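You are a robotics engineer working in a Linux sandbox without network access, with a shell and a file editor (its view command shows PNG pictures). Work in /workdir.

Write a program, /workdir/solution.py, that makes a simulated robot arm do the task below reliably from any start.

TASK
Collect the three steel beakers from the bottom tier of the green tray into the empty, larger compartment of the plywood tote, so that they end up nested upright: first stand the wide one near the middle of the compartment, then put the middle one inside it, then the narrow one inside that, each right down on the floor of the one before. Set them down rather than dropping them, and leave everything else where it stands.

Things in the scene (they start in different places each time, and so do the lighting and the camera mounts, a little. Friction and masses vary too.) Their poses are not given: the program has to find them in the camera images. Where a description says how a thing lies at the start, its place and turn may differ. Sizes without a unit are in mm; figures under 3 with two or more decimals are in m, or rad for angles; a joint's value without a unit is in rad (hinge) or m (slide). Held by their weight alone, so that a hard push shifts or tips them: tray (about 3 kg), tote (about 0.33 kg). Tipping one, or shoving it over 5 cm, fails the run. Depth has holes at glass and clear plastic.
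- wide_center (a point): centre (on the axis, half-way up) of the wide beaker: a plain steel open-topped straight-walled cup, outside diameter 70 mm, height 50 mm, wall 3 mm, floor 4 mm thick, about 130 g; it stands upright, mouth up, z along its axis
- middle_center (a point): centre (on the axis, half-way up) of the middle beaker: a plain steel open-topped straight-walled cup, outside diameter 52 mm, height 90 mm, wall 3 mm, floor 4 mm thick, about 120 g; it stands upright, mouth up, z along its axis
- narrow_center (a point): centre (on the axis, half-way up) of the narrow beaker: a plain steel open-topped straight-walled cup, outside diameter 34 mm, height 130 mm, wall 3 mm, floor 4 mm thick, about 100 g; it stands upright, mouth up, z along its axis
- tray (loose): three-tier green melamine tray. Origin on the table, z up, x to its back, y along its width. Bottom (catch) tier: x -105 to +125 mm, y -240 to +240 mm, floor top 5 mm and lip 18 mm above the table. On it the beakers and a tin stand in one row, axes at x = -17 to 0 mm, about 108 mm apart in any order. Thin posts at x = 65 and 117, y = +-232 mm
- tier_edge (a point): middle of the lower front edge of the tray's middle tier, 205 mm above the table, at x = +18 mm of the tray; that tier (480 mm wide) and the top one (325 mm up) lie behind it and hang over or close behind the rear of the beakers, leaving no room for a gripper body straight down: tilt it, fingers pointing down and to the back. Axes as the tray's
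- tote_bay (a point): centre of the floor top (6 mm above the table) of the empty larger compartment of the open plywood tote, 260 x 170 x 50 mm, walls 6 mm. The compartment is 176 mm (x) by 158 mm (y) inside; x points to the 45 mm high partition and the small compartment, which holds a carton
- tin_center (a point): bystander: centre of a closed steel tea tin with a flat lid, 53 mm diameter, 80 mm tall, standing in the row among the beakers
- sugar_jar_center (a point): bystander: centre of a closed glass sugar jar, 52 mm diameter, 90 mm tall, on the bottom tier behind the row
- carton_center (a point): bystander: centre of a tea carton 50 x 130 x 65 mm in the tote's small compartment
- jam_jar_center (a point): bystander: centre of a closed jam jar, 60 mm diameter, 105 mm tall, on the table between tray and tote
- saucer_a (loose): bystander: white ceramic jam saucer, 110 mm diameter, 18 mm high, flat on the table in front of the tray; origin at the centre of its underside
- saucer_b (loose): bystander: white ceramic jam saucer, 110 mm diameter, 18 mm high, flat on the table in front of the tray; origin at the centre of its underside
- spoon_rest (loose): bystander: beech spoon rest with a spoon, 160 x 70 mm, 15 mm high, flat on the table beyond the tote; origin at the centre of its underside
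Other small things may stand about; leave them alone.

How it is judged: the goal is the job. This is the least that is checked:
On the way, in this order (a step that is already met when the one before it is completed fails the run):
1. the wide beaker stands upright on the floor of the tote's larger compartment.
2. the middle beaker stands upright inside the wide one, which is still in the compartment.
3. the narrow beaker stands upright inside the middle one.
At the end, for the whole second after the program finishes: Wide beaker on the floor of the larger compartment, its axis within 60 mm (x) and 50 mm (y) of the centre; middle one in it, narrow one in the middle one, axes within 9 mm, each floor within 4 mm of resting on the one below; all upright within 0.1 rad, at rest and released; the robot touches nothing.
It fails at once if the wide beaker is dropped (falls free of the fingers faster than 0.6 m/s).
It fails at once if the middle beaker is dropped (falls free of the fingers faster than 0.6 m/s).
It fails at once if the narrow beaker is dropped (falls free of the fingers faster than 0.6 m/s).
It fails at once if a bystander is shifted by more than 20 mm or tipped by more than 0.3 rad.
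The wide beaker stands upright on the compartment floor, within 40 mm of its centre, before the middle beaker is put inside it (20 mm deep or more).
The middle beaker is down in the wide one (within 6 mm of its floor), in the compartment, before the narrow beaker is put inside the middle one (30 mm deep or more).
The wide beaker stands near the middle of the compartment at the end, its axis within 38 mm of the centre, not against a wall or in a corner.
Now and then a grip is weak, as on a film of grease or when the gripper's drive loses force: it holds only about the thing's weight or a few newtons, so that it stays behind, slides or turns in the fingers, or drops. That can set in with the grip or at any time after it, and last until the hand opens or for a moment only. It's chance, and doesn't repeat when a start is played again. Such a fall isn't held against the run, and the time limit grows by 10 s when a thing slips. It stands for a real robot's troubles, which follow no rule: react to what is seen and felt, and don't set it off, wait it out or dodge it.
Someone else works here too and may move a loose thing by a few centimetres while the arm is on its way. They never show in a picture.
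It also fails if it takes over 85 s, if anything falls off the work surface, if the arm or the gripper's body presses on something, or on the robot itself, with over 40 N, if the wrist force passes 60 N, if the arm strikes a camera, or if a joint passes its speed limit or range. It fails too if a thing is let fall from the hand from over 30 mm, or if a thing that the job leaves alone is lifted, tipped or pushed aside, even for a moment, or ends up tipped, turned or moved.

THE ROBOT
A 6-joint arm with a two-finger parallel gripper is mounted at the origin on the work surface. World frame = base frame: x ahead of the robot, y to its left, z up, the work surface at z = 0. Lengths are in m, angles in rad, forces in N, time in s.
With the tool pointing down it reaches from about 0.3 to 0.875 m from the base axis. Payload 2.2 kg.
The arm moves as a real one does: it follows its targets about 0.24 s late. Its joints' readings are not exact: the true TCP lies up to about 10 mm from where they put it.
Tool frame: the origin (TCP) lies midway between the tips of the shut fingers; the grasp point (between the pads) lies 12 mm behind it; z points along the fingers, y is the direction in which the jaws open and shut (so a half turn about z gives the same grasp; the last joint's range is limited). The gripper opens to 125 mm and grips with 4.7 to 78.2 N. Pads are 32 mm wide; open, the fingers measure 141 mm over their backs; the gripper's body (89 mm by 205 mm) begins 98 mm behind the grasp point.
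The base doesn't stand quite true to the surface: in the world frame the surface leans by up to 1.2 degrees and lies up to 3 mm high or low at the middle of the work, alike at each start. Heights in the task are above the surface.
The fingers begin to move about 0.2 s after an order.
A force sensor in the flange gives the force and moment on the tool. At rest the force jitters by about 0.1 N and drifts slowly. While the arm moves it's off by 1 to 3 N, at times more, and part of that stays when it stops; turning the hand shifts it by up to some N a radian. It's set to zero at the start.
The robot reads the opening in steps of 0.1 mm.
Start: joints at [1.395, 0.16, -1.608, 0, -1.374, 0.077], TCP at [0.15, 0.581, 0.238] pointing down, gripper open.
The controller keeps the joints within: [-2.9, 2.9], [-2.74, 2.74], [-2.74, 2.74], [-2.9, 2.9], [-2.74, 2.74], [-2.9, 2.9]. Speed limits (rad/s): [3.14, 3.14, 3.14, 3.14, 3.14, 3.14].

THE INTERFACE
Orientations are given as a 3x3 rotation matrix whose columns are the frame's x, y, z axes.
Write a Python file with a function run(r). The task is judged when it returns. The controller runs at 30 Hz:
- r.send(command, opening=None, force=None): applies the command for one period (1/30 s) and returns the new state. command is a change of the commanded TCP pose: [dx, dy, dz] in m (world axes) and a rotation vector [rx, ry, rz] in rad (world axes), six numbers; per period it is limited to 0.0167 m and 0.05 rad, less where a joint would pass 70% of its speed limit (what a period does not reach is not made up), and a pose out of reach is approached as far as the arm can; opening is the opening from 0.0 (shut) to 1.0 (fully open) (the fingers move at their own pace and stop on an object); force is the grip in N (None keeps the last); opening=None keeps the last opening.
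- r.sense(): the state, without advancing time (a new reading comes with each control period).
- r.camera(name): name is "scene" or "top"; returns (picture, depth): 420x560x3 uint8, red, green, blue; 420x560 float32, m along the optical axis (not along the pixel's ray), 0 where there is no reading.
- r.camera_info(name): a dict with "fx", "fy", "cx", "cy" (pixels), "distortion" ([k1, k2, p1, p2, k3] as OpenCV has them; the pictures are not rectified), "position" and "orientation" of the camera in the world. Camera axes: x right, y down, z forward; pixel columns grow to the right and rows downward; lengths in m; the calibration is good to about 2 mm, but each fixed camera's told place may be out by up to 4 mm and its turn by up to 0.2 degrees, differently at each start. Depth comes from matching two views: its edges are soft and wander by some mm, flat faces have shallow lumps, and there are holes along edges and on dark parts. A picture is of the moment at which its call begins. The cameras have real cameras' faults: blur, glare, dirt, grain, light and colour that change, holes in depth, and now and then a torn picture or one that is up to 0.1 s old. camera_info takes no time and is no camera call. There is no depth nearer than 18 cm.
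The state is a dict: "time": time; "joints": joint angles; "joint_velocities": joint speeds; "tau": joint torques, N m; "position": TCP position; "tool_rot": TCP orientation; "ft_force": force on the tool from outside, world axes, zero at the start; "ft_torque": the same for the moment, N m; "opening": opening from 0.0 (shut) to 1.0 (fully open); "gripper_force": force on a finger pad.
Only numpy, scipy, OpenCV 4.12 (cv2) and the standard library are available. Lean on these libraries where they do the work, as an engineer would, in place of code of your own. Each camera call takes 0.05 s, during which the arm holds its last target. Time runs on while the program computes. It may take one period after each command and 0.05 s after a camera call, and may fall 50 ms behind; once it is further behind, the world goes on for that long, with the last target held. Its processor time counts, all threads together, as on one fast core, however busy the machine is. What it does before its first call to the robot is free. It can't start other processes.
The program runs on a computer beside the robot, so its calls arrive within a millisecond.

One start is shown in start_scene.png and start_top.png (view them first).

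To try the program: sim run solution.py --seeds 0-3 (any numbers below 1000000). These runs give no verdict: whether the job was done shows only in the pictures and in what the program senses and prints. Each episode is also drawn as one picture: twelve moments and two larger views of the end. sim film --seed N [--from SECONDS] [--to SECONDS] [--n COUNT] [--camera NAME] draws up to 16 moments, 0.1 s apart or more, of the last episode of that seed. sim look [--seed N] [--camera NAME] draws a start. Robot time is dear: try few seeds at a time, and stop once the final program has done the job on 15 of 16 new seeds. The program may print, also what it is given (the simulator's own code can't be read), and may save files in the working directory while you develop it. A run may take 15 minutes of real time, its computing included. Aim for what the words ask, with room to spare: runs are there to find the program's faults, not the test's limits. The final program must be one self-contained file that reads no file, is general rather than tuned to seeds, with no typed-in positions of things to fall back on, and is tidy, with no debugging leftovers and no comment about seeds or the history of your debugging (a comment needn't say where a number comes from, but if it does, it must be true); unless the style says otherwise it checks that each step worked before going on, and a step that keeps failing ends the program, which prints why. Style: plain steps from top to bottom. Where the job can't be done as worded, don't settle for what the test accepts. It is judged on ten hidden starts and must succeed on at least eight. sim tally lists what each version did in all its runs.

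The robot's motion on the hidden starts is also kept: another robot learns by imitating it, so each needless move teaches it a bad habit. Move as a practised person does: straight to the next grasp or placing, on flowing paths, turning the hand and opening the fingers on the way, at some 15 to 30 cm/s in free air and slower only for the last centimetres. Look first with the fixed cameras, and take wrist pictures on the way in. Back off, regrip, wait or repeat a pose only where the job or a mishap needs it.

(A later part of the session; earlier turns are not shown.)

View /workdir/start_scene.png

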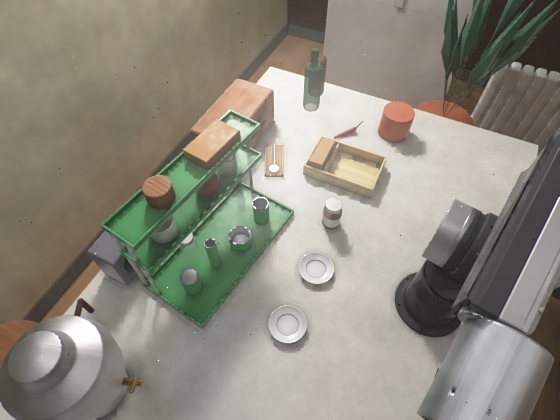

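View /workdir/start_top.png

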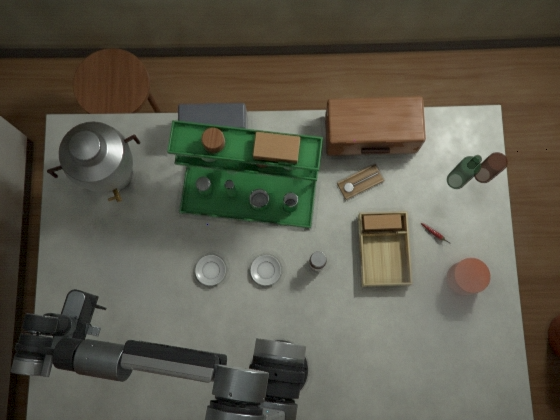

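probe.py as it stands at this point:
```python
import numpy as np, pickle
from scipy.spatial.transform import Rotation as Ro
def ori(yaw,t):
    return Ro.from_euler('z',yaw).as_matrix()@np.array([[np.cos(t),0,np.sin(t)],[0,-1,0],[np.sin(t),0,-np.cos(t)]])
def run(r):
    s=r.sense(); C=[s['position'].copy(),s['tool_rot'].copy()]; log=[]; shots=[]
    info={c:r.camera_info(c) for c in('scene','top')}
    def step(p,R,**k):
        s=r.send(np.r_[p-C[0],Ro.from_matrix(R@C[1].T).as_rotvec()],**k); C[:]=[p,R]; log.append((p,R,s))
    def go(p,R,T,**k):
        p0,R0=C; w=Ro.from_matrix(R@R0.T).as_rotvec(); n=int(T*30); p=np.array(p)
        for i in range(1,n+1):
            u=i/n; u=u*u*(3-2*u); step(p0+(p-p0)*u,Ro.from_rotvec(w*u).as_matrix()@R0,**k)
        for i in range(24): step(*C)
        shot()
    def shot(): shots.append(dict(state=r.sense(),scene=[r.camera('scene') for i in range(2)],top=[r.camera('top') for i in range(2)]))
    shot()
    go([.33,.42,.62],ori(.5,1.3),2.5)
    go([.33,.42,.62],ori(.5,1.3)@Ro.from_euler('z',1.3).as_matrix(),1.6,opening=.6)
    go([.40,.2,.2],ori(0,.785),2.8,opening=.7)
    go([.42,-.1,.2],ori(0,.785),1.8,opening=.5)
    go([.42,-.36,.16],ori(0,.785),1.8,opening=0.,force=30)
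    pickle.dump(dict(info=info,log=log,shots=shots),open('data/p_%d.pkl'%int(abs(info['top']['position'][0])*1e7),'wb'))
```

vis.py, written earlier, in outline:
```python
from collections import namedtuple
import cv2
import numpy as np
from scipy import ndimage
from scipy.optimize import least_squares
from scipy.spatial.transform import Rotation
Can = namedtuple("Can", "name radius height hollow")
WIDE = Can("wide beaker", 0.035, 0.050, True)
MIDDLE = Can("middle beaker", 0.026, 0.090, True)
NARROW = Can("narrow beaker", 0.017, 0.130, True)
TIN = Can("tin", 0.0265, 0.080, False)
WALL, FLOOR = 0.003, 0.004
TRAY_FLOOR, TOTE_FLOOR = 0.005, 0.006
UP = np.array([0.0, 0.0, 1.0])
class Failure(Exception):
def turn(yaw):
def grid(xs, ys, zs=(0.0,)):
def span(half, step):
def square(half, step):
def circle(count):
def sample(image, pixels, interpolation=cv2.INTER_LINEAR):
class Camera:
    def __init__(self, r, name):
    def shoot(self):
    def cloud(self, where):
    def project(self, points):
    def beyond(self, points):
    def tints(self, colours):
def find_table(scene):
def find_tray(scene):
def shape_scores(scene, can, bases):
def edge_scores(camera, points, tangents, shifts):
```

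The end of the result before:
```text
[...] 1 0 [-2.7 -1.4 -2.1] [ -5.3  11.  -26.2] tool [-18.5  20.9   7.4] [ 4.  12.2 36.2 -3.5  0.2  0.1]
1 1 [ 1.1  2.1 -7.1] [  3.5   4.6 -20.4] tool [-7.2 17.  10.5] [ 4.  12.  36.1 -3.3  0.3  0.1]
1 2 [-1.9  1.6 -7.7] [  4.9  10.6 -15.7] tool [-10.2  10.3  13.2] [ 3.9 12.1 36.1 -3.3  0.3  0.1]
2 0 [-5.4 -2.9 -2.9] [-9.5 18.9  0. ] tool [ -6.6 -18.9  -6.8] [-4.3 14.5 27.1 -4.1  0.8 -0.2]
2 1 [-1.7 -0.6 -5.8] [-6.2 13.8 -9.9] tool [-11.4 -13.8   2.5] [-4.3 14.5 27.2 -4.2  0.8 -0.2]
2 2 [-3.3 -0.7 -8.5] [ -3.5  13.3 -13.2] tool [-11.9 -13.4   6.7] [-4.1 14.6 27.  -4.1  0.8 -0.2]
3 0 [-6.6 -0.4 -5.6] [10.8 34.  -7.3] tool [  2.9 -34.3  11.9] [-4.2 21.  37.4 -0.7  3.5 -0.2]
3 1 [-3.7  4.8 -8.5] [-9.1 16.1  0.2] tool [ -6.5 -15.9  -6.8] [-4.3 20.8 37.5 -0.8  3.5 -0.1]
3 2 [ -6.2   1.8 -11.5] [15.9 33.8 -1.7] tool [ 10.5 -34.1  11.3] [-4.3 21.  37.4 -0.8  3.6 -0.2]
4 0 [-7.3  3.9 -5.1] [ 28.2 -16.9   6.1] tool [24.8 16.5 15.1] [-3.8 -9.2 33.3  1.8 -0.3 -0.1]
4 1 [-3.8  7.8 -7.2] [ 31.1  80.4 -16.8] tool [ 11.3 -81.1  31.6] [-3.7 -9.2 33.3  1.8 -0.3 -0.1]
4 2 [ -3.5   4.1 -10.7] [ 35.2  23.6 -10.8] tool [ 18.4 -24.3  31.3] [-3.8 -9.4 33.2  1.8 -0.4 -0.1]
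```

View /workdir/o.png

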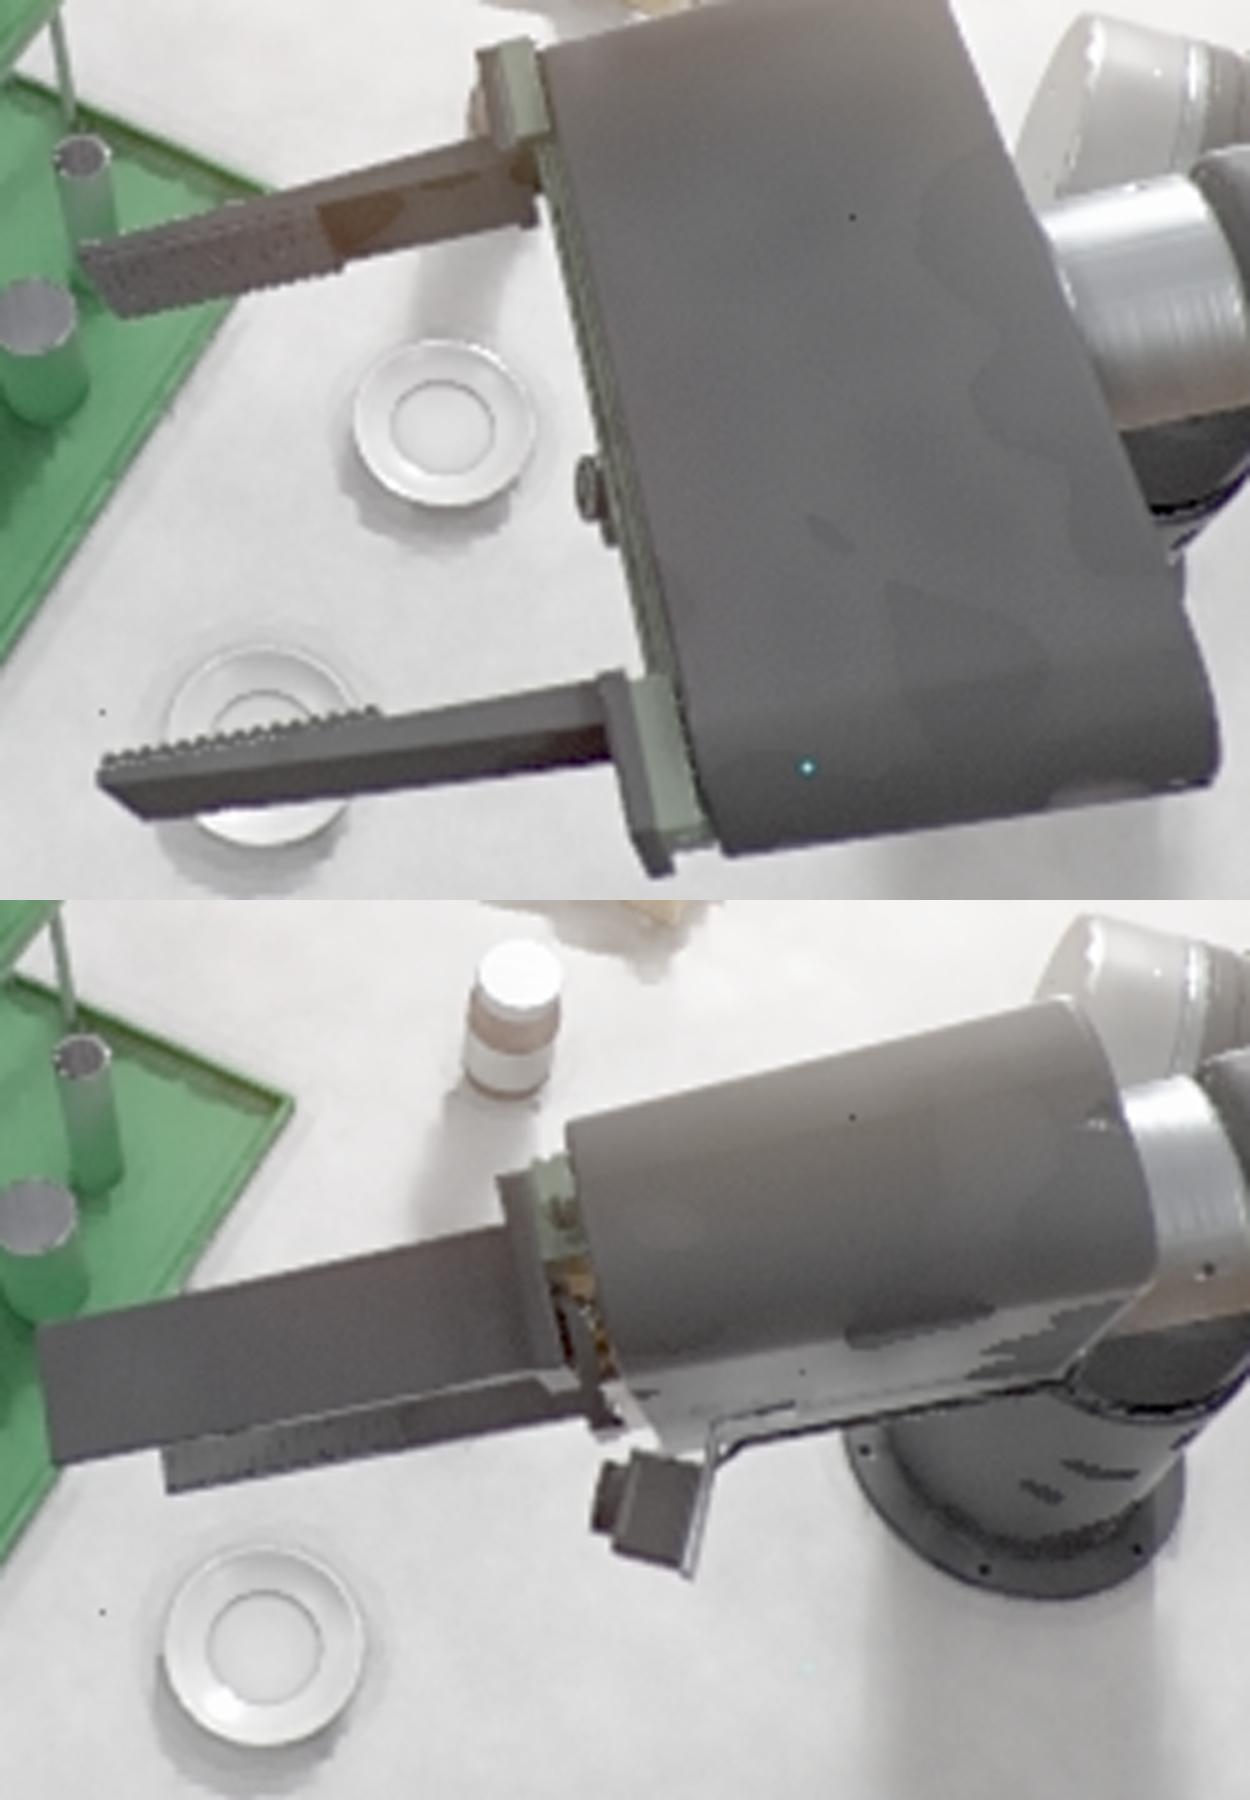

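```bash
cd /workdir; cat > kin.py <<'E'
import numpy as np
from scipy.spatial.transform import Rotation
JOINT_AXES = np.array([[0, 0, 1], [0, 1, 0], [0, -1, 0], [0, 0, 1], [0, -1, 0], [0, 0, 1.0]])
LINKS = np.array([[0, 0, 0.3396], [0, 0, 0.4041], [0, 0.0159, 0], [0, 0, 0.5444], [0, -0.0619, 0], [0, 0, 0.3934]])
def forward(joints):
    turns = Rotation.from_rotvec(JOINT_AXES * joints[:, None]).as_matrix()
    position, rotation = np.zeros(3), np.eye(3)
    pivots, axes = np.zeros((2, 6, 3))
    for i in range(6):
        pivots[i], axes[i] = position, rotation @ JOINT_AXES[i]
        rotation = rotation @ turns[i]
        position = position + rotation @ LINKS[i]
    return position, rotation * [-1, -1, 1], np.hstack([np.cross(axes, position - pivots), axes]).T
def inverse(p,R,q,n=3):
    for _ in range(n):
        a,B,J=forward(q); q=q+np.linalg.solve(J.T@J+1e-6*np.eye(6),J.T@np.r_[p-a,Rotation.from_matrix(R@B.T).as_rotvec()])
    return q
def ori(yaw,t):
    return Rotation.from_euler('z',yaw).as_matrix()@np.array([[np.cos(t),0,np.sin(t)],[0,-1,0],[np.sin(t),0,-np.cos(t)]])
Q0=np.array([1.395, 0.16, -1.608, 0, -1.374, 0.077])
E
cat kin.py > probe.py; cat >> probe.py <<'E'
import pickle
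PO=[(.42,.36,.08,.3,.45),(.52,.33,.19,-.2,.4),(.44,.2,.07,.0,.4),(.52,.15,.19,.5,.6),(.53,.05,.19,-.4,.5),(.43,.02,.07,0,.25),(.52,-.08,.19,.3,.5),(.48,-.14,.19,-.4,.3),(.45,-.3,.17,-.1,.5),(.35,-.42,.12,0,.4),(.4,-.4,.12,-.7,.5),(.52,-.38,.14,-.2,.3)]
def path():
    q=Q0;p,R,_=forward(q)
    for k,(x,y,z,a,t) in enumerate(PO):
        p1=np.array([x,y,z]);R1=ori(a,t);w=Rotation.from_matrix(R1@R.T).as_rotvec();n=60 if k==0 else 40;seg=[]
        for i in range(1,n+1):
            u=i/n;u=u*u*(3-2*u);pp=p+(p1-p)*u+[0,0,.2*u*(1-u)];RR=Rotation.from_rotvec(w*u).as_matrix()@R;q=inverse(pp,RR,q);seg.append((pp,RR,q))
        p,R=p1,R1;yield seg
def run(r):
    S=list(path());p,R,_=forward(Q0);log=[];shots=[];info={c:r.camera_info(c) for c in('scene','top')}
    for k,seg in enumerate(S):
        for pp,RR,q in seg+seg[-1:]*14:
            s=r.send(np.r_[pp-p,Rotation.from_matrix(RR@R.T).as_rotvec()],opening=(.75,.6,.45)[k%3]);p,R=pp,RR;log.append((p,R,s))
        shots.append(dict(state=r.sense(),scene=[r.camera('scene')],top=[r.camera('top')]))
    pickle.dump(dict(info=info,log=log,shots=shots),open('data/c_%d.pkl'%int(abs(info['top']['position'][0])*1e7),'wb'))
    print((s['position']-p)*1e3)
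if __name__=='__main__' and 0:pass
E
python3 -c "
from probe import *
print(forward(Q0)[:2])
for s in path():
    q=np.array([a[2] for a in s]);print(q[-1].round(2),q[:,2].min().round(2),(abs(np.diff(q,axis=0)).max()*30).round(2))"
```

```text
(array([0.14988863, 0.5808061 , 0.23847539]), array([[ 2.50112370e-01,  9.68216813e-01, -7.12417268e-05],
       [ 9.68216731e-01, -2.50112378e-01, -4.01068205e-04],
       [-4.06139417e-04,  3.13346874e-05, -9.99999917e-01]]))
[ 0.98 -0.13 -2.35 -0.49 -0.62  1.03] -2.35 0.71
[ 0.85  0.01 -1.96 -0.41 -1.    1.25] -2.35 0.58
[ 0.73 -0.28 -2.47 -0.42 -0.69  1.02] -2.47 0.61
[ 0.27 -0.48 -2.37  0.21 -0.68 -0.35] -2.47 1.49
[ 0.44 -0.35 -2.32 -0.48 -0.88  1.09] -2.37 1.62
[ 0.2  -0.37 -2.46 -0.07 -0.81  0.24] -2.46 0.93
[-0.26 -0.38 -2.25  0.34 -0.87 -0.73] -2.45 1.07
[-0.13 -0.36 -2.22 -0.09 -0.99  0.31] -2.25 1.16
[-0.71 -0.3  -2.23  0.38 -0.83 -0.81] -2.23 1.27
[-1.05 -0.04 -2.06  0.43 -0.95 -1.27] -2.23 0.52
[-0.71 -0.25 -2.33  0.01 -0.56 -0.01] -2.33 1.39
[-0.64  0.11 -1.87  0.16 -0.9  -0.52] -2.33 0.55
```

```bash
cd /workdir; for s in 2 10 20 3; do sim run probe.py --seeds $s | head -5; mv data/c_*.pkl data/cal$s.pkl; done
cat > cal.py <<'E'
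from vis import *
from kin import *
import pickle
np.set_printoptions(precision=1,suppress=True,linewidth=170)
class R:
    def __init__(s,info,sh): s.i,s.sh=info,sh
    def camera_info(s,c): return s.i[c]
    def camera(s,c): return s.sh[c][0]
def parts(g,gap):
    ring=circle(16)@turn(np.pi/16).T
    body=np.vstack([ring*.02+np.sign(ring)*[a-.02,b-.02,0]-UP*z for a,b,z in(g[0:3],g[3:6])])
    f=np.array([[x*g[6],gap/2+y,z] for x in(-1,1) for y,z in((0,0),(g[7],0),(g[9],-.11),(g[8],-.11))])
    car=grid([-.019,.019],[-gap/2-.038,gap/2+.038],[-.108,-.13])
    return [body,f,f*[1,-1,1],car,grid([-.06,-.02],[-.014,.014],[-.108,-.145]),np.vstack([ring*.028-UP*.22,ring*.06-UP*.45])]
def outline(c,p,Rm,g,gap):
    ps=parts(g,gap);px=[c.project(p+q@Rm.T)[0].astype(np.float32) for q in ps];hs=[cv2.convexHull(q,returnPoints=False)[:,0] for q in px];out=[];off=0
    for k in range(3):
        for a,b in zip(hs[k],np.roll(hs[k],-1)):
            n=int(round(np.linalg.norm(px[k][a]-px[k][b])/2))
            for u in (np.arange(n)+.5)/max(n,1):
                q=px[k][a]*(1-u)+px[k][b]*u
                if all(cv2.pointPolygonTest(px[j][hs[j]],(float(q[0]),float(q[1])),True)<-1.5 for j in range(len(ps)) if j!=k): out.append((a+off,b+off,u))
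        off+=len(ps[k])
    o=np.array(out);return o[:,0].astype(int),o[:,1].astype(int),o[:,2:]
def sdf(p,g):
    u=(-p[:,2]-g[2])/(g[5]-g[2]);a=g[0]+(g[3]-g[0])*u;b=g[1]+(g[4]-g[1])*u;c=.02
    qx=abs(p[:,0])-a+c;qy=abs(p[:,1])-b+c
    return np.maximum(np.hypot(np.maximum(qx,0),np.maximum(qy,0))+np.minimum(np.maximum(qx,qy),0)-c,-g[5]-p[:,2])
files=['cal2','cal10','cal20','cal3','p0','p1','p2'];sid=[0,1,2,3,4,5,0];NS=6
SH=[]
for f,k in zip(files,sid):
    d=pickle.load(open(f'data/{f}.pkl','rb'))
    for sh in d['shots'][f[0]=='p':]:
        r=R(d['info'],sh);cs=[Camera(r,c) for c in('scene','top')]
        for c in cs:c.shoot()
        P=cs[0].cloud(cv2.morphologyEx(cs[0].depth,cv2.MORPH_GRADIENT,np.ones((5,5)))<.03)
        for c in cs: del c.rays
        SH.append(dict(k=k,s=sh['state'],c=cs,P=P[np.linalg.norm(P-sh['state']['position'],axis=1)<.27],f=f))
g0=np.array([.025,.097,.127,.027,.1,.2225,.016,.007,.011,.002])
def true(x,s):
    q=s['joints']+x[10:16]*1e-3+np.r_[0,x[16:20]*[1e-4,1e-4,1e-3,1e-3],0]*gravity(s['joints']);p,Rm,_=forward(q)
    return p+Rm@x[20:23]*1e-3,Rm@Rotation.from_rotvec(np.r_[x[23:25],0]*1e-3).as_matrix()
def gravity(q):
    p,Rm,J=forward(q);lev=lambda pt:J[2]+np.cross(J[3:].T,pt-p)[:,2]
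    h=lev(p-Rm[:,2]*.2);w=lev(p-Rm[:,2]*.3934);t=25*h+np.r_[0,45*w[1:3],0,0,0];t[1]+=-.404*np.sin(q[1])*60;return t
def unpack(x): return g0+x[:10]*1e-3,x[25:].reshape(NS,2,6)*1e-3
def seen(P,c,e): return P+e[:3]+np.cross(e[3:],P-c.position)
def pix(x,sh,j,pose,extra=0):
    g,E=unpack(x);p,Rm=pose;V=np.vstack(parts(g,sh['s']['opening']*.125)[:3]);a,b,u=sh['o'][j];c=sh['c'][j]
    px=c.project(seen(p+extra+V@Rm.T,c,E[sh['k'],j]))[0];return px[a]*(1-u)+px[b]*u,px[b]-px[a]
def assoc(x,w):
    g,E=unpack(x)
    for sh in SH:
        pose=true(x,sh['s']);sh['o']=[outline(c,*pose,g,sh['s']['opening']*.125) for c in sh['c']];sh['m']=[]
        for j,c in enumerate(sh['c']):
            q,t=pix(x,sh,j,pose);n=t[:,::-1]*[1,-1]/np.linalg.norm(t,axis=1)[:,None];o=span(w,.1)
            Q=q[:,None]+n[:,None]*o[:,None];G=np.linalg.norm(sample(c.picture,Q+.6*n[:,None],cv2.INTER_CUBIC)-sample(c.picture,Q-.6*n[:,None],cv2.INTER_CUBIC),axis=-1)
            i=G.argmax(1);sh['m'].append((q+n*o[i,None],n*((G.max(1)>15)&(i>0)&(i<len(o)-1))[:,None]))
        L=(seen(sh['P'],sh['c'][0],-E[sh['k'],0])-pose[0])@pose[1];m=(abs(sdf(L,g))<.002*w+.003)&(L[:,2]<-.135)&(abs(L[:,1])>.035);P=sh['P'][m];sh['D']=P[::max(1,len(P)//60)]
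def r1(x,sh,extra=0,rot=np.eye(3)):
    g,E=unpack(x);pose=true(x,sh['s']);pose=(pose[0],rot@pose[1])
    return np.concatenate([((pix(x,sh,j,pose,extra)[0]-sh['m'][j][0])*sh['m'][j][1]).sum(1) for j in(0,1)]+[sdf((seen(sh['D'],sh['c'][0],-E[sh['k'],0])-pose[0]-extra)@pose[1],g)*120])
def res(x): return np.concatenate([r1(x,sh) for sh in SH]+[x[:10]*.1,x[10:20]*.1,x[20:25]*.3]+[(x[25:].reshape(-1,6)*[.15,.15,.15,.2,.2,.2]).ravel()]*6)
x=np.zeros(25+NS*12);x[16:20]=-1
for w in(5,3,1.5):
    assoc(x,w);o=least_squares(res,x,loss='soft_l1',f_scale=.4,max_nfev=7,diff_step=None);x=o.x;print(np.median(abs(o.fun)),unpack(x)[0]*1e3,x[10:25])
print(x[25:].reshape(NS,12));pickle.dump(x,open('data/calx.pkl','wb'))
for sh in SH:
    e=least_squares(lambda e:r1(x,sh,e[:3]*1e-3,Rotation.from_rotvec(e[3:]*1e-3).as_matrix()),np.zeros(6),loss='soft_l1',f_scale=.4).x;p,Rm=true(x,sh['s'])
    print(sh['f'],sh['s']['position']*100,'res',e,'model',(p-sh['s']['position'])*1e3,Rotation.from_matrix(Rm@sh['s']['tool_rot'].T).as_rotvec()*1e3)
ims=[]
for sh in SH[12:24]:
    for j,c in enumerate(sh['c']):
        q=pix(x,sh,j,true(x,sh['s']))[0];u=np.round(q.mean(0));w,k=(55,3) ;M=np.array([[k,0,-(u[0]-w)*k],[0,k,-(u[1]-w)*k]],float)
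        a=cv2.warpAffine(np.ascontiguousarray(c.picture[...,::-1]),M,(2*w*k,2*w*k),flags=cv2.INTER_CUBIC).clip(0,255).astype(np.uint8)
        for v in q: cv2.circle(a,tuple(np.round((v-u+w)*k).astype(int)),1,(0,0,255),-1)
        ims.append(a)
cv2.imwrite('o.png',np.vstack([np.hstack(ims[k:k+6]) for k in range(0,24,6)]))
E
time OPENBLAS_NUM_THREADS=2 python3 cal.py
```

View /workdir/o.png

```text
seed 2: ran (24.83 s, 0.07 s of it while the program computed)
  peaks (forces smoothed over 0.04 s; joint_speed as a share of its limit): {'wrist_N': 1.89, 'joint_speed': 0.49}
  printed:
    [-0.05345369 -0.15113387  0.83937061]
seed 2 drawn, picture: /workdir/pics/film_28_2.png
seed 10: ran (24.82 s, 0.05 s of it while the program computed)
  peaks (forces smoothed over 0.04 s; joint_speed as a share of its limit): {'wrist_N': 1.89, 'joint_speed': 0.49}
  printed:
    [-0.0421742  -0.15374135  0.8395945 ]
seed 10 drawn, picture: /workdir/pics/film_29_10.png
seed 20: ran (24.83 s, 0.07 s of it while the program computed)
  peaks (forces smoothed over 0.04 s; joint_speed as a share of its limit): {'wrist_N': 1.89, 'joint_speed': 0.49}
  printed:
    [-0.03891075 -0.16012027  0.85153742]
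seed 20 drawn, picture: /workdir/pics/film_30_20.png
seed 3: ran (24.82 s, 0.06 s of it while the program computed)
  peaks (forces smoothed over 0.04 s; joint_speed as a share of its limit): {'wrist_N': 1.89, 'joint_speed': 0.49}
  printed:
    [-0.02965334 -0.15433053  0.85303478]
seed 3 drawn, picture: /workdir/pics/film_31_3.png
0.23171809759860884 [ 25.   99.8 126.5  27.  101.3 223.8  15.6   6.9  12.3   3.3] [-1.9 -0.2 -0.9  0.6 -2.5  3.1 -1.2 -2.  -0.4 -1.   0.  -0.3 -0.7 -1.6  0.1]
0.19175067049667205 [ 25.2 100.  126.9  27.  101.4 224.   15.4   7.1  12.5   3.5] [-0.9  2.8 -4.6 -1.  -4.4 10.2 -0.7 -0.8 -0.3 -0.6  0.3  0.1 -0.6 -1.9  1.5]
0.1710589743213145 [ 25.2  99.9 127.1  27.2 101.5 224.1  15.4   7.1  12.5   3.6] [-0.5  2.9 -3.9 -1.9 -4.4 10.9 -0.8 -0.9 -0.5 -0.7  0.3  0.1 -0.6 -1.9  2.3]
[[-1.2 -0.6 -2.6  2.8  0.2 -0.1  1.8 -0.   0.2  0.3 -2.6  0. ]
 [-0.1  1.6  1.6 -0.2 -2.1  0.1 -0.6 -0.7 -0.3  1.   0.1 -3.1]
 [-2.3 -1.3  5.1 -1.1 -2.5 -0.9 -0.9 -1.7  1.8 -2.   0.6  0.2]
 [-1.9  1.3  1.6 -0.7 -1.5  2.4 -0.5 -0.5  1.4 -1.7 -0.3  0. ]
 [ 0.1 -3.2  2.5  1.7  4.2 -2.8  2.5  0.8 -0.8  0.8 -0.8 -1.3]
 [ 0.6 -0.3 -2.1  1.1  1.   0.6 -0.5  2.  -2.4  3.4  1.1  3.9]]
cal2 [42.  36.1  8.1] res [ 0.1  0.1 -0.2  2.1 -0.6  0.2] model [-3.3 -7.2 -6.3] [-11.4   6.2 -12.6]
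cal2 [52. 33. 19.] res [  2.3   0.3   0.5  -0.9 -14.   -1.6] model [-3.9 -5.8 -7.1] [-12.1   7.9 -12.9]
cal2 [44.1 20.1  7.2] res [ 0.2  0.3 -1.6  3.   1.3  3.3] model [-5.  -6.  -5.6] [ -9.6   8.5 -12.6]
cal2 [51.9 15.  19. ] res [ 0.4 -0.2  0.4 -1.4 -2.8  0.4] model [-6.2 -2.2 -8.1] [-0.6 16.9 -8.9]
cal2 [53.1  5.1 19.1] res [-1.1  2.4 -3.1 21.4  7.  -3.7] model [-5.6 -3.7 -6.5] [ -5.8  10.8 -13.1]
cal2 [43.1  2.1  7.2] res [-1.7 -1.8 -1.9 -7.6 15.6  0.8] model [-7.3 -2.3 -5.5] [ -3.5  13.6 -11.3]
cal2 [52.  -7.9 19. ] res [ 0.2 -0.4 -0.3  0.3  0.4 -0.5] model [-6.4  1.2 -7.4] [ 7.4 15.7 -8.7]
cal2 [ 48.1 -14.   19.1] res [ 0.6 -0.6 -0.8  6.1 -1.3 -1.2] model [-6.6 -0.  -6.7] [  1.6  14.6 -11.7]
cal2 [ 45.1 -29.9  17.1] res [ 0.5 -0.3 -0.4 -2.  -1.1 -2.5] model [-5.5  4.1 -7.4] [13.8 11.1 -8.4]
cal2 [ 35.1 -42.   12.1] res [ 0.1 -1.6 -2.2 -4.2 -4.4 -6.1] model [-4.2  6.1 -6.5] [16.8  7.1 -8.7]
cal2 [ 40.  -40.   12.2] res [ 0.6 -0.8 -1.3  4.4 -5.6 -4.4] model [-6.2  4.4 -7.8] [ 12.2  10.4 -10.4]
cal2 [ 52.  -38.   14.1] res [ 1.  -0.3  1.2  1.  -3.3 11.2] model [-6.4  3.9 -8.2] [ 11.3  13.2 -10.1]
cal10 [42.  36.1  8.1] res [ 0.6  0.5  0.1  5.6 -2.6 -1.9] model [-3.3 -7.2 -6.3] [-11.4   6.2 -12.6]
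cal10 [52. 33. 19.] res [  1.4  -0.4   1.4  -3.  -10.6   5.5] model [-3.9 -5.8 -7.1] [-12.1   7.9 -12.9]
cal10 [44.1 20.1  7.2] res [ 0.   0.4 -0.9  4.1  0.9  3.3] model [-5.  -6.  -5.6] [ -9.6   8.5 -12.6]
cal10 [51.9 15.  19. ] res [ 0.4  0.5  0.4  3.2 -0.8 -0.6] model [-6.2 -2.2 -8.1] [-0.6 16.9 -8.9]
cal10 [53.1  5.1 19.1] res [-1.9  3.2 -2.9 22.5 12.5 -1.2] model [-5.6 -3.7 -6.5] [ -5.8  10.8 -13.1]
cal10 [43.1  2.1  7.2] res [-1.4  0.9 -1.3  3.1 15.6 11. ] model [-7.3 -2.3 -5.5] [ -3.5  13.6 -11.3]
cal10 [52.  -7.9 19. ] res [-0.  -0.2  0.3 -0.7 -1.2 -1.6] model [-6.4  1.2 -7.4] [ 7.4 15.7 -8.7]
cal10 [ 48.1 -14.   19.1] res [-0.1  0.4 -0.5  8.4  0.7 -2.4] model [-6.6 -0.  -6.7] [  1.6  14.6 -11.7]
cal10 [ 45.1 -29.9  17.1] res [-0.3 -0.1 -0.1 -0.3  1.  -1.7] model [-5.5  4.1 -7.4] [13.8 11.1 -8.4]
cal10 [ 35.1 -42.   12.1] res [-0.6 -0.2  0.5 -7.2  0.8 -3.4] model [-4.2  6.1 -6.5] [16.8  7.1 -8.7]
cal10 [ 40.  -40.   12.2] res [-0.2  0.9  0.2  4.6  0.5  6.9] model [-6.2  4.4 -7.8] [ 12.2  10.4 -10.4]
cal10 [ 52.  -38.   14.1] res [  1.2  -1.1   0.4 -11.8  -8.2   5.6] model [-6.4  3.9 -8.2] [ 11.3  13.2 -10.1]
cal20 [42.  36.1  8.1] res [-0.3 -0.7  0.5  3.2  3.2 -4.9] model [-3.3 -7.2 -6.3] [-11.4   6.2 -12.6]
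cal20 [52. 33. 19.] res [  1.5  -0.7   1.7  -5.9 -11.1   2.2] model [-3.9 -5.8 -7.1] [-12.1   7.9 -12.9]
cal20 [44.1 20.1  7.2] res [-0.7  0.1  1.2  2.9  3.6  0.7] model [-5.  -6.  -5.6] [ -9.6   8.5 -12.6]
cal20 [51.9 15.  19. ] res [ 0.  -0.2 -0.1 -1.   1.7 -3.3] model [-6.2 -2.2 -8.1] [-0.6 16.9 -8.9]
cal20 [53.1  5.1 19.1] res [ 1.1  1.4 -1.   7.6 -5.7  8.1] model [-5.6 -3.7 -6.5] [ -5.8  10.8 -13.1]
cal20 [43.1  2.1  7.2] res [-2.2 -1.9 -0.2 -8.7 13.3 -7.2] model [-7.3 -2.3 -5.5] [ -3.5  13.6 -11.3]
cal20 [52.  -7.9 19. ] res [-0.3 -0.2 -0.4 -2.   2.6 -0.1] model [-6.4  1.2 -7.4] [ 7.4 15.7 -8.7]
cal20 [ 48.1 -14.   19.1] res [-0.1  1.5  0.   9.  -2.   4.6] model [-6.6 -0.  -6.7] [  1.6  14.6 -11.7]
cal20 [ 45.1 -29.9  17.1] res [-0.3 -0.1 -0.5 -0.7  2.6  0.1] model [-5.5  4.1 -7.4] [13.8 11.1 -8.4]
cal20 [ 35.1 -42.   12.1] res [ 0.3  0.8  0.6  2.1 -6.9 -1.9] model [-4.2  6.1 -6.5] [16.8  7.1 -8.7]
cal20 [ 40.  -40.   12.2] res [-0.   0.6  1.1  0.   1.3  4.2] model [-6.2  4.4 -7.8] [ 12.2  10.4 -10.4]
cal20 [ 52.  -38.   14.1] res [ 0.8  1.3  0.5 -6.  -5.4  6.1] model [-6.4  3.9 -8.2] [ 11.3  13.2 -10.1]
cal3 [42.  36.1  8.1] res [-0.1 -0.2  0.3  2.8  0.7 -5. ] model [-3.3 -7.2 -6.3] [-11.4   6.2 -12.6]
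cal3 [52. 33. 19.] res [  2.2   0.1   1.4  -1.1 -14.9   3.6] model [-3.9 -5.8 -7.1] [-12.1   7.9 -12.9]
cal3 [44.1 20.1  7.2] res [-0.1  0.1 -0.6  1.1  1.2  2.9] model [-5.  -6.  -5.6] [ -9.6   8.5 -12.6]
cal3 [51.9 15.  19. ] res [ 0.1 -0.1 -0.  -1.6  0.7 -1.4] model [-6.2 -2.2 -8.1] [-0.6 16.9 -8.9]
cal3 [53.1  5.1 19.1] res [-0.7  1.4 -1.5 11.2  4.9 -2. ] model [-5.6 -3.7 -6.5] [ -5.8  10.8 -13.1]
cal3 [43.1  2.1  7.2] res [ -1.6  -0.4   1.4 -10.6  12.2   4.1] model [-7.3 -2.3 -5.5] [ -3.5  13.6 -11.3]
cal3 [52.  -7.9 19. ] res [ 0.3 -0.6 -0.4 -1.6 -2.3 -0.5] model [-6.4  1.2 -7.4] [ 7.4 15.7 -8.7]
cal3 [ 48.1 -14.   19.1] res [-0.1  0.8  0.3  0.4 -1.   0.6] model [-6.6 -0.  -6.7] [  1.6  14.6 -11.7]
cal3 [ 45.1 -29.9  17.1] res [ 0.1 -0.2 -0.1  1.1 -0.5  0.3] model [-5.5  4.1 -7.4] [13.8 11.1 -8.4]
cal3 [ 35.1 -42.   12.1] res [-0.2  0.1  0.7 -4.4 -1.4 -4.7] model [-4.2  6.1 -6.5] [16.8  7.1 -8.7]
cal3 [ 40.  -40.   12.2] res [-0.   0.1 -1.1  8.7 -3.5 -5.5] model [-6.2  4.4 -7.8] [ 12.2  10.4 -10.4]
cal3 [ 52.  -38.   14.1] res [  0.6  -1.6   0.3 -16.5  -1.3   5.3] model [-6.4  3.9 -8.2] [ 11.3  13.2 -10.1]
p0 [33.2 42.5 62.6] res [ 0.1  0.1  0.4  2.8 -1.2 -0.5] model [ 0.6 -1.4 -6.6] [ -2.3   3.4 -10. ]
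p0 [33.2 42.5 62.6] res [ 0.1  0.2  0.1  1.6 -1.2  1.5] model [ 0.5 -1.7 -6.9] [ -4.2   6.2 -10.9]
p0 [40.2 20.5 20.6] res [ 0.   0.1  0.1  0.9 -0.9  0.8] model [-1.7 -5.2 -5.1] [ -6.    2.2 -12.8]
p0 [44.7 -7.3 23.4] res [ 0.2  0.2 -0.6 -0.1 -0.2  2.2] model [-4.7 -0.2 -8.3] [ 6.4 14.4 -9.4]
p0 [ 44.7 -33.3  19.5] res [  1.1   0.7   1.5   7.2 -10.8   1.7] model [-3.7  5.1 -7. ] [18.1  6.7 -5.5]
p1 [33.2 42.5 62.6] res [ 0.  -0.2 -0.3 -0.7  3.5 -1.8] model [ 0.6 -1.4 -6.6] [ -2.3   3.4 -10. ]
p1 [33.2 42.5 62.6] res [-0.  -0.1 -0.1 -1.3  0.3 -0.3] model [ 0.5 -1.7 -6.9] [ -4.2   6.2 -10.9]
p1 [40.2 20.5 20.6] res [-0.2  0.4  0.9  3.4 -1.6  0.9] model [-1.7 -5.2 -5.1] [ -6.    2.2 -12.8]
p1 [44.7 -7.3 23.4] res [-0.3 -0.4 -1.5 -3.8 11.  -5.3] model [-4.7 -0.2 -8.3] [ 6.4 14.4 -9.4]
p1 [ 44.7 -33.3  19.5] res [-2.5 -0.6 -2.2 -1.  24.  -7.1] model [-3.7  5.1 -7. ] [18.1  6.7 -5.5]
p2 [33.2 42.5 62.6] res [ 0.1  0.1  0.3 -1.5 -2.4 -0.2] model [ 0.6 -1.4 -6.6] [ -2.3   3.4 -10. ]
p2 [33.2 42.5 62.6] res [ 0.1  0.3  0.3  0.6 -1.4  2.4] model [ 0.5 -1.7 -6.9] [ -4.2   6.2 -10.9]
p2 [40.2 20.5 20.6] res [-0.4 -0.  -0.6 -1.1  2.   2. ] model [-1.7 -5.2 -5.1] [ -6.    2.2 -12.8]
p2 [44.7 -7.3 23.4] res [-0.3  0.1 -0.4 -0.6  0.6  3.6] model [-4.7 -0.2 -8.3] [ 6.4 14.4 -9.4]
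p2 [ 44.7 -33.3  19.5] res [ 0.6  0.2 -0.   4.1 -5.   3.9] model [-3.7  5.1 -7. ] [18.1  6.7 -5.5]

real	1m16.899s
user	1m24.600s
sys	0m0.994s
```

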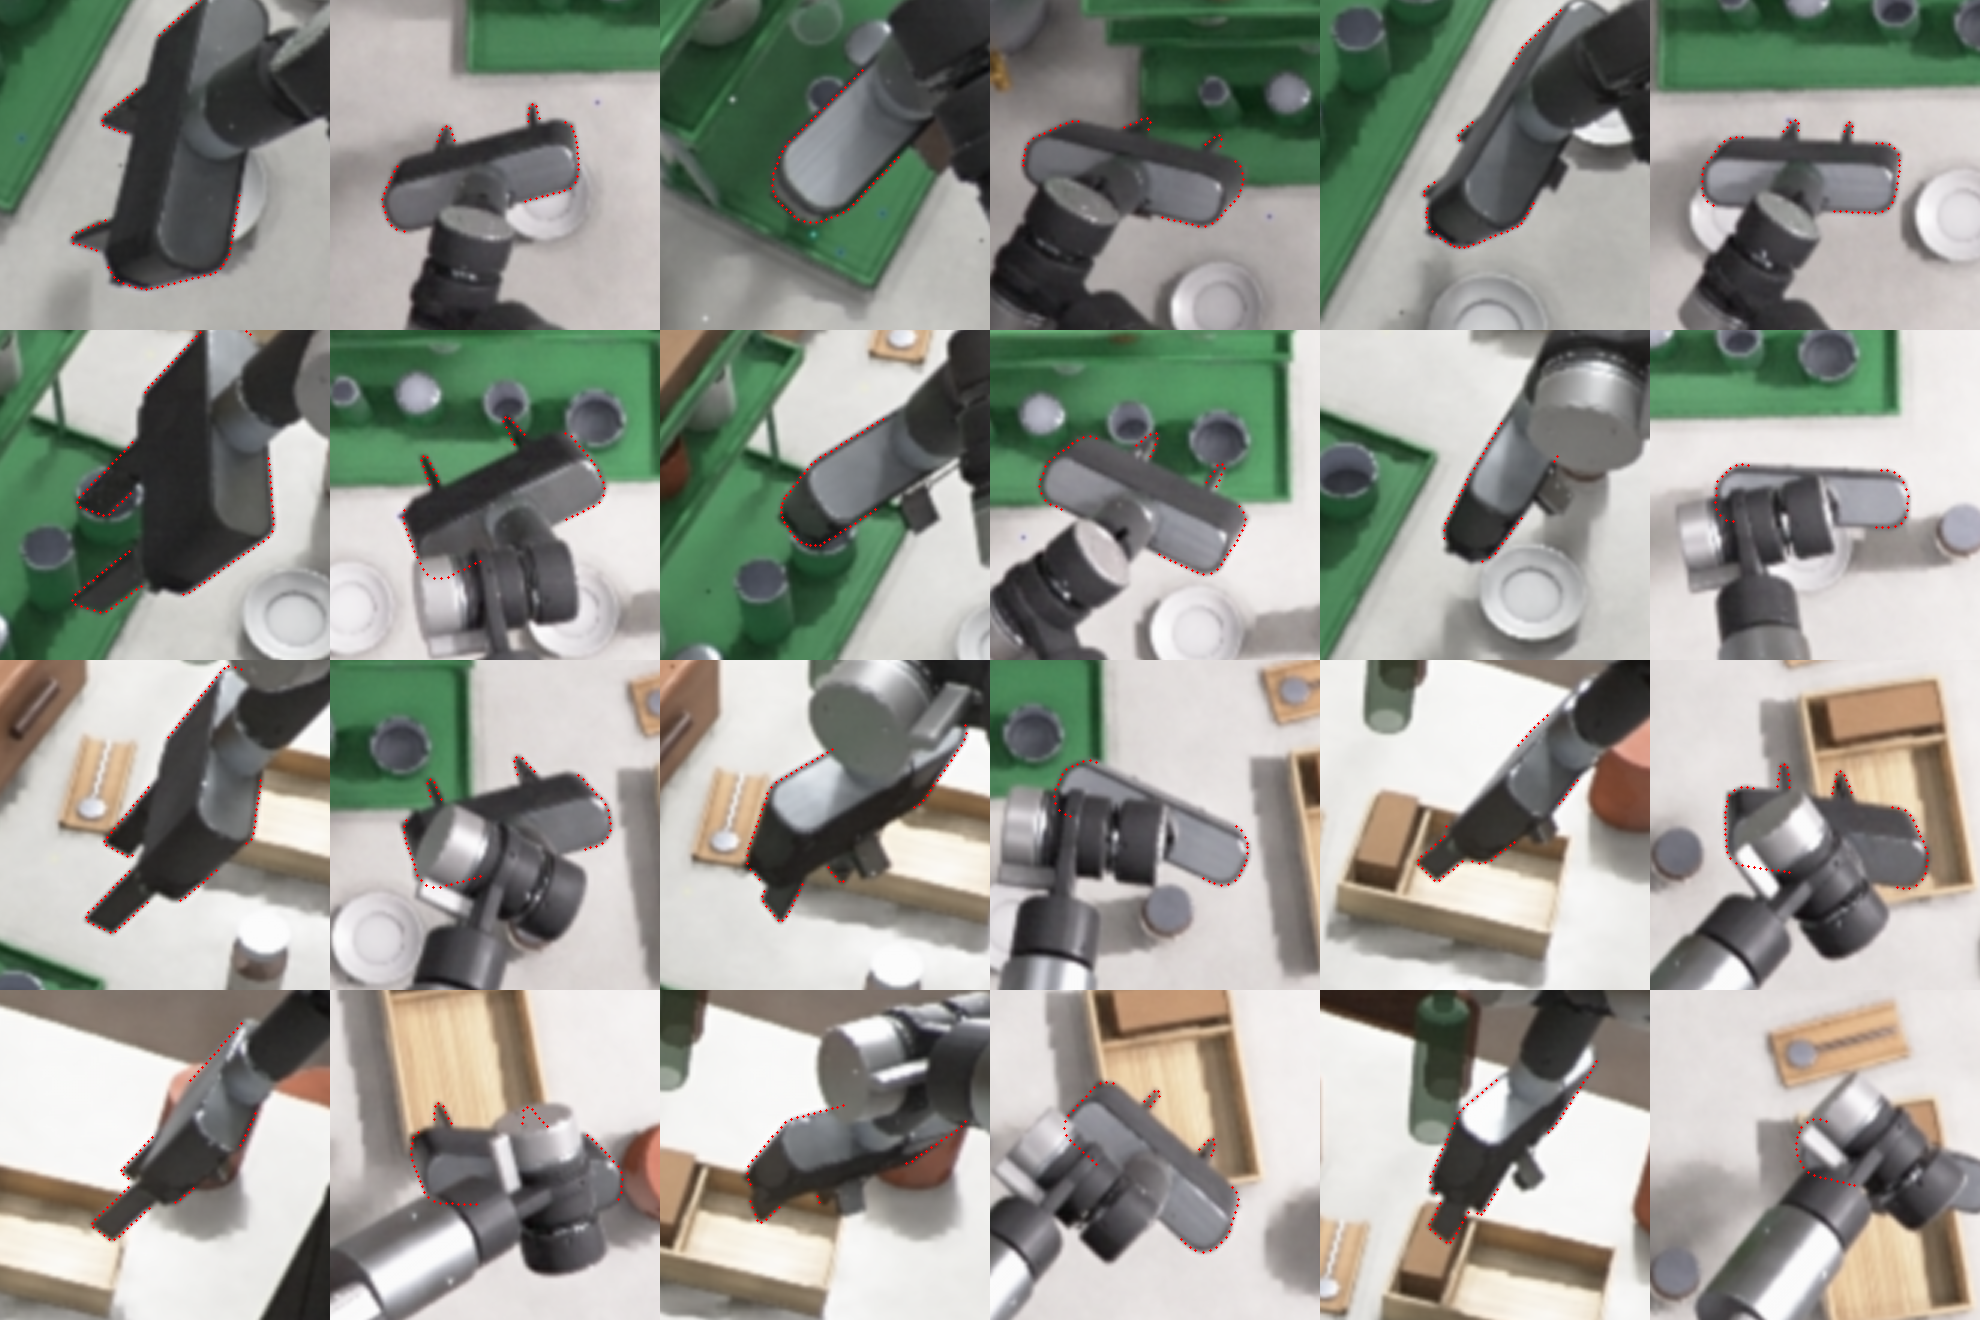

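```bash
cd /workdir; sed -i 's/x\[20:25\]\*.3\]/x[20:25]*30]/; s/for w in(5,3,1.5)/for w in(5,3,1.5,1.5)/; s/precision=1,/precision=2,/; s/return p+Rm@x\[20:23\].*/return p,Rm/' cal.py; OPENBLAS_NUM_THREADS=2 python3 cal.py | head -16
```

```text
0.23575643829198561 [ 25.05  99.97 126.7   26.97 101.33 224.01  15.55   6.85  12.41   3.46] [-1.54 -0.59 -0.87  0.3  -2.76  3.81 -1.13 -1.83 -0.63 -1.26  0.    0.   -0.   -0.    0.  ]
0.18981312983218313 [ 25.15 100.06 126.83  27.   101.51 224.15  15.41   7.03  12.59   3.61] [-0.62  2.49 -5.59 -1.37 -5.76 10.91 -0.66 -0.24 -0.36 -0.46 -0.    0.   -0.    0.    0.  ]
0.16960260913465436 [ 25.12  99.98 126.99  27.25 101.54 224.11  15.36   7.1   12.58   3.6 ] [-0.42  2.27 -5.77 -1.84 -5.7  11.41 -0.78 -0.2  -0.37 -0.55  0.   -0.    0.    0.   -0.  ]
0.18073363998043168 [ 25.12  99.97 127.    27.31 101.52 224.13  15.36   7.1   12.6    3.58] [-0.47  2.33 -6.06 -1.82 -5.81 11.57 -0.77 -0.11 -0.32 -0.53  0.    0.   -0.   -0.    0.  ]
[[-2.03  0.04 -3.57  2.11 -0.71 -0.52  0.66  0.63 -0.13  0.04 -2.88 -0.09]
 [-1.18  1.91  0.99 -0.47 -2.96  0.15 -0.84 -0.17 -0.97  0.83  0.08 -3.43]
 [-3.14 -0.89  4.35 -1.58 -3.07 -0.88 -1.16 -1.38  1.08 -2.09  0.6   0.03]
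 [-3.08  1.41  1.04 -0.82 -2.41  2.58 -0.65 -0.21  1.   -1.72 -0.29 -0.06]
 [-0.67 -2.6   1.52  1.04  3.41 -3.4   1.87  1.52 -1.28  0.45 -0.82 -1.36]
 [-0.27  0.24 -3.08  0.53  0.08 -0.17 -0.9   2.81 -2.83  3.02  1.26  3.62]]
cal2 [42.01 36.09  8.14] res [-0.11 -0.01  0.45  1.25 -0.77  0.81] model [-3.05 -7.06 -6.39] [-10.34   8.38 -12.6 ]
cal2 [51.97 33.04 19.03] res [  2.36   0.18   0.43  -2.6  -13.85  -1.32] model [-3.59 -5.75 -6.86] [ -9.81   9.02 -13.03]
cal2 [44.1  20.11  7.18] res [ 0.33  0.37 -1.41  2.33  0.53  3.68] model [-4.77 -5.92 -5.7 ] [ -7.96  10.31 -12.59]
cal2 [51.91 15.   18.95] res [ 0.36 -0.37  0.5  -0.54 -3.42 -0.44] model [-5.88 -1.89 -7.97] [ 0.15 19.11 -8.21]
cal2 [53.06  5.06 19.08] res [-0.94  1.83 -2.46 14.48  6.55 -2.77] model [-5.22 -3.77 -6.34] [ -3.47  11.44 -13.  ]
cal2 [43.13  2.06  7.17] res [ -1.02  -3.38  -0.66 -16.33  10.1   -1.14] model [-7.22 -2.21 -5.61] [ -1.78  15.74 -11.43]
Exception ignored on flushing sys.stdout:
BrokenPipeError: [Errno 32] Broken pipe
```

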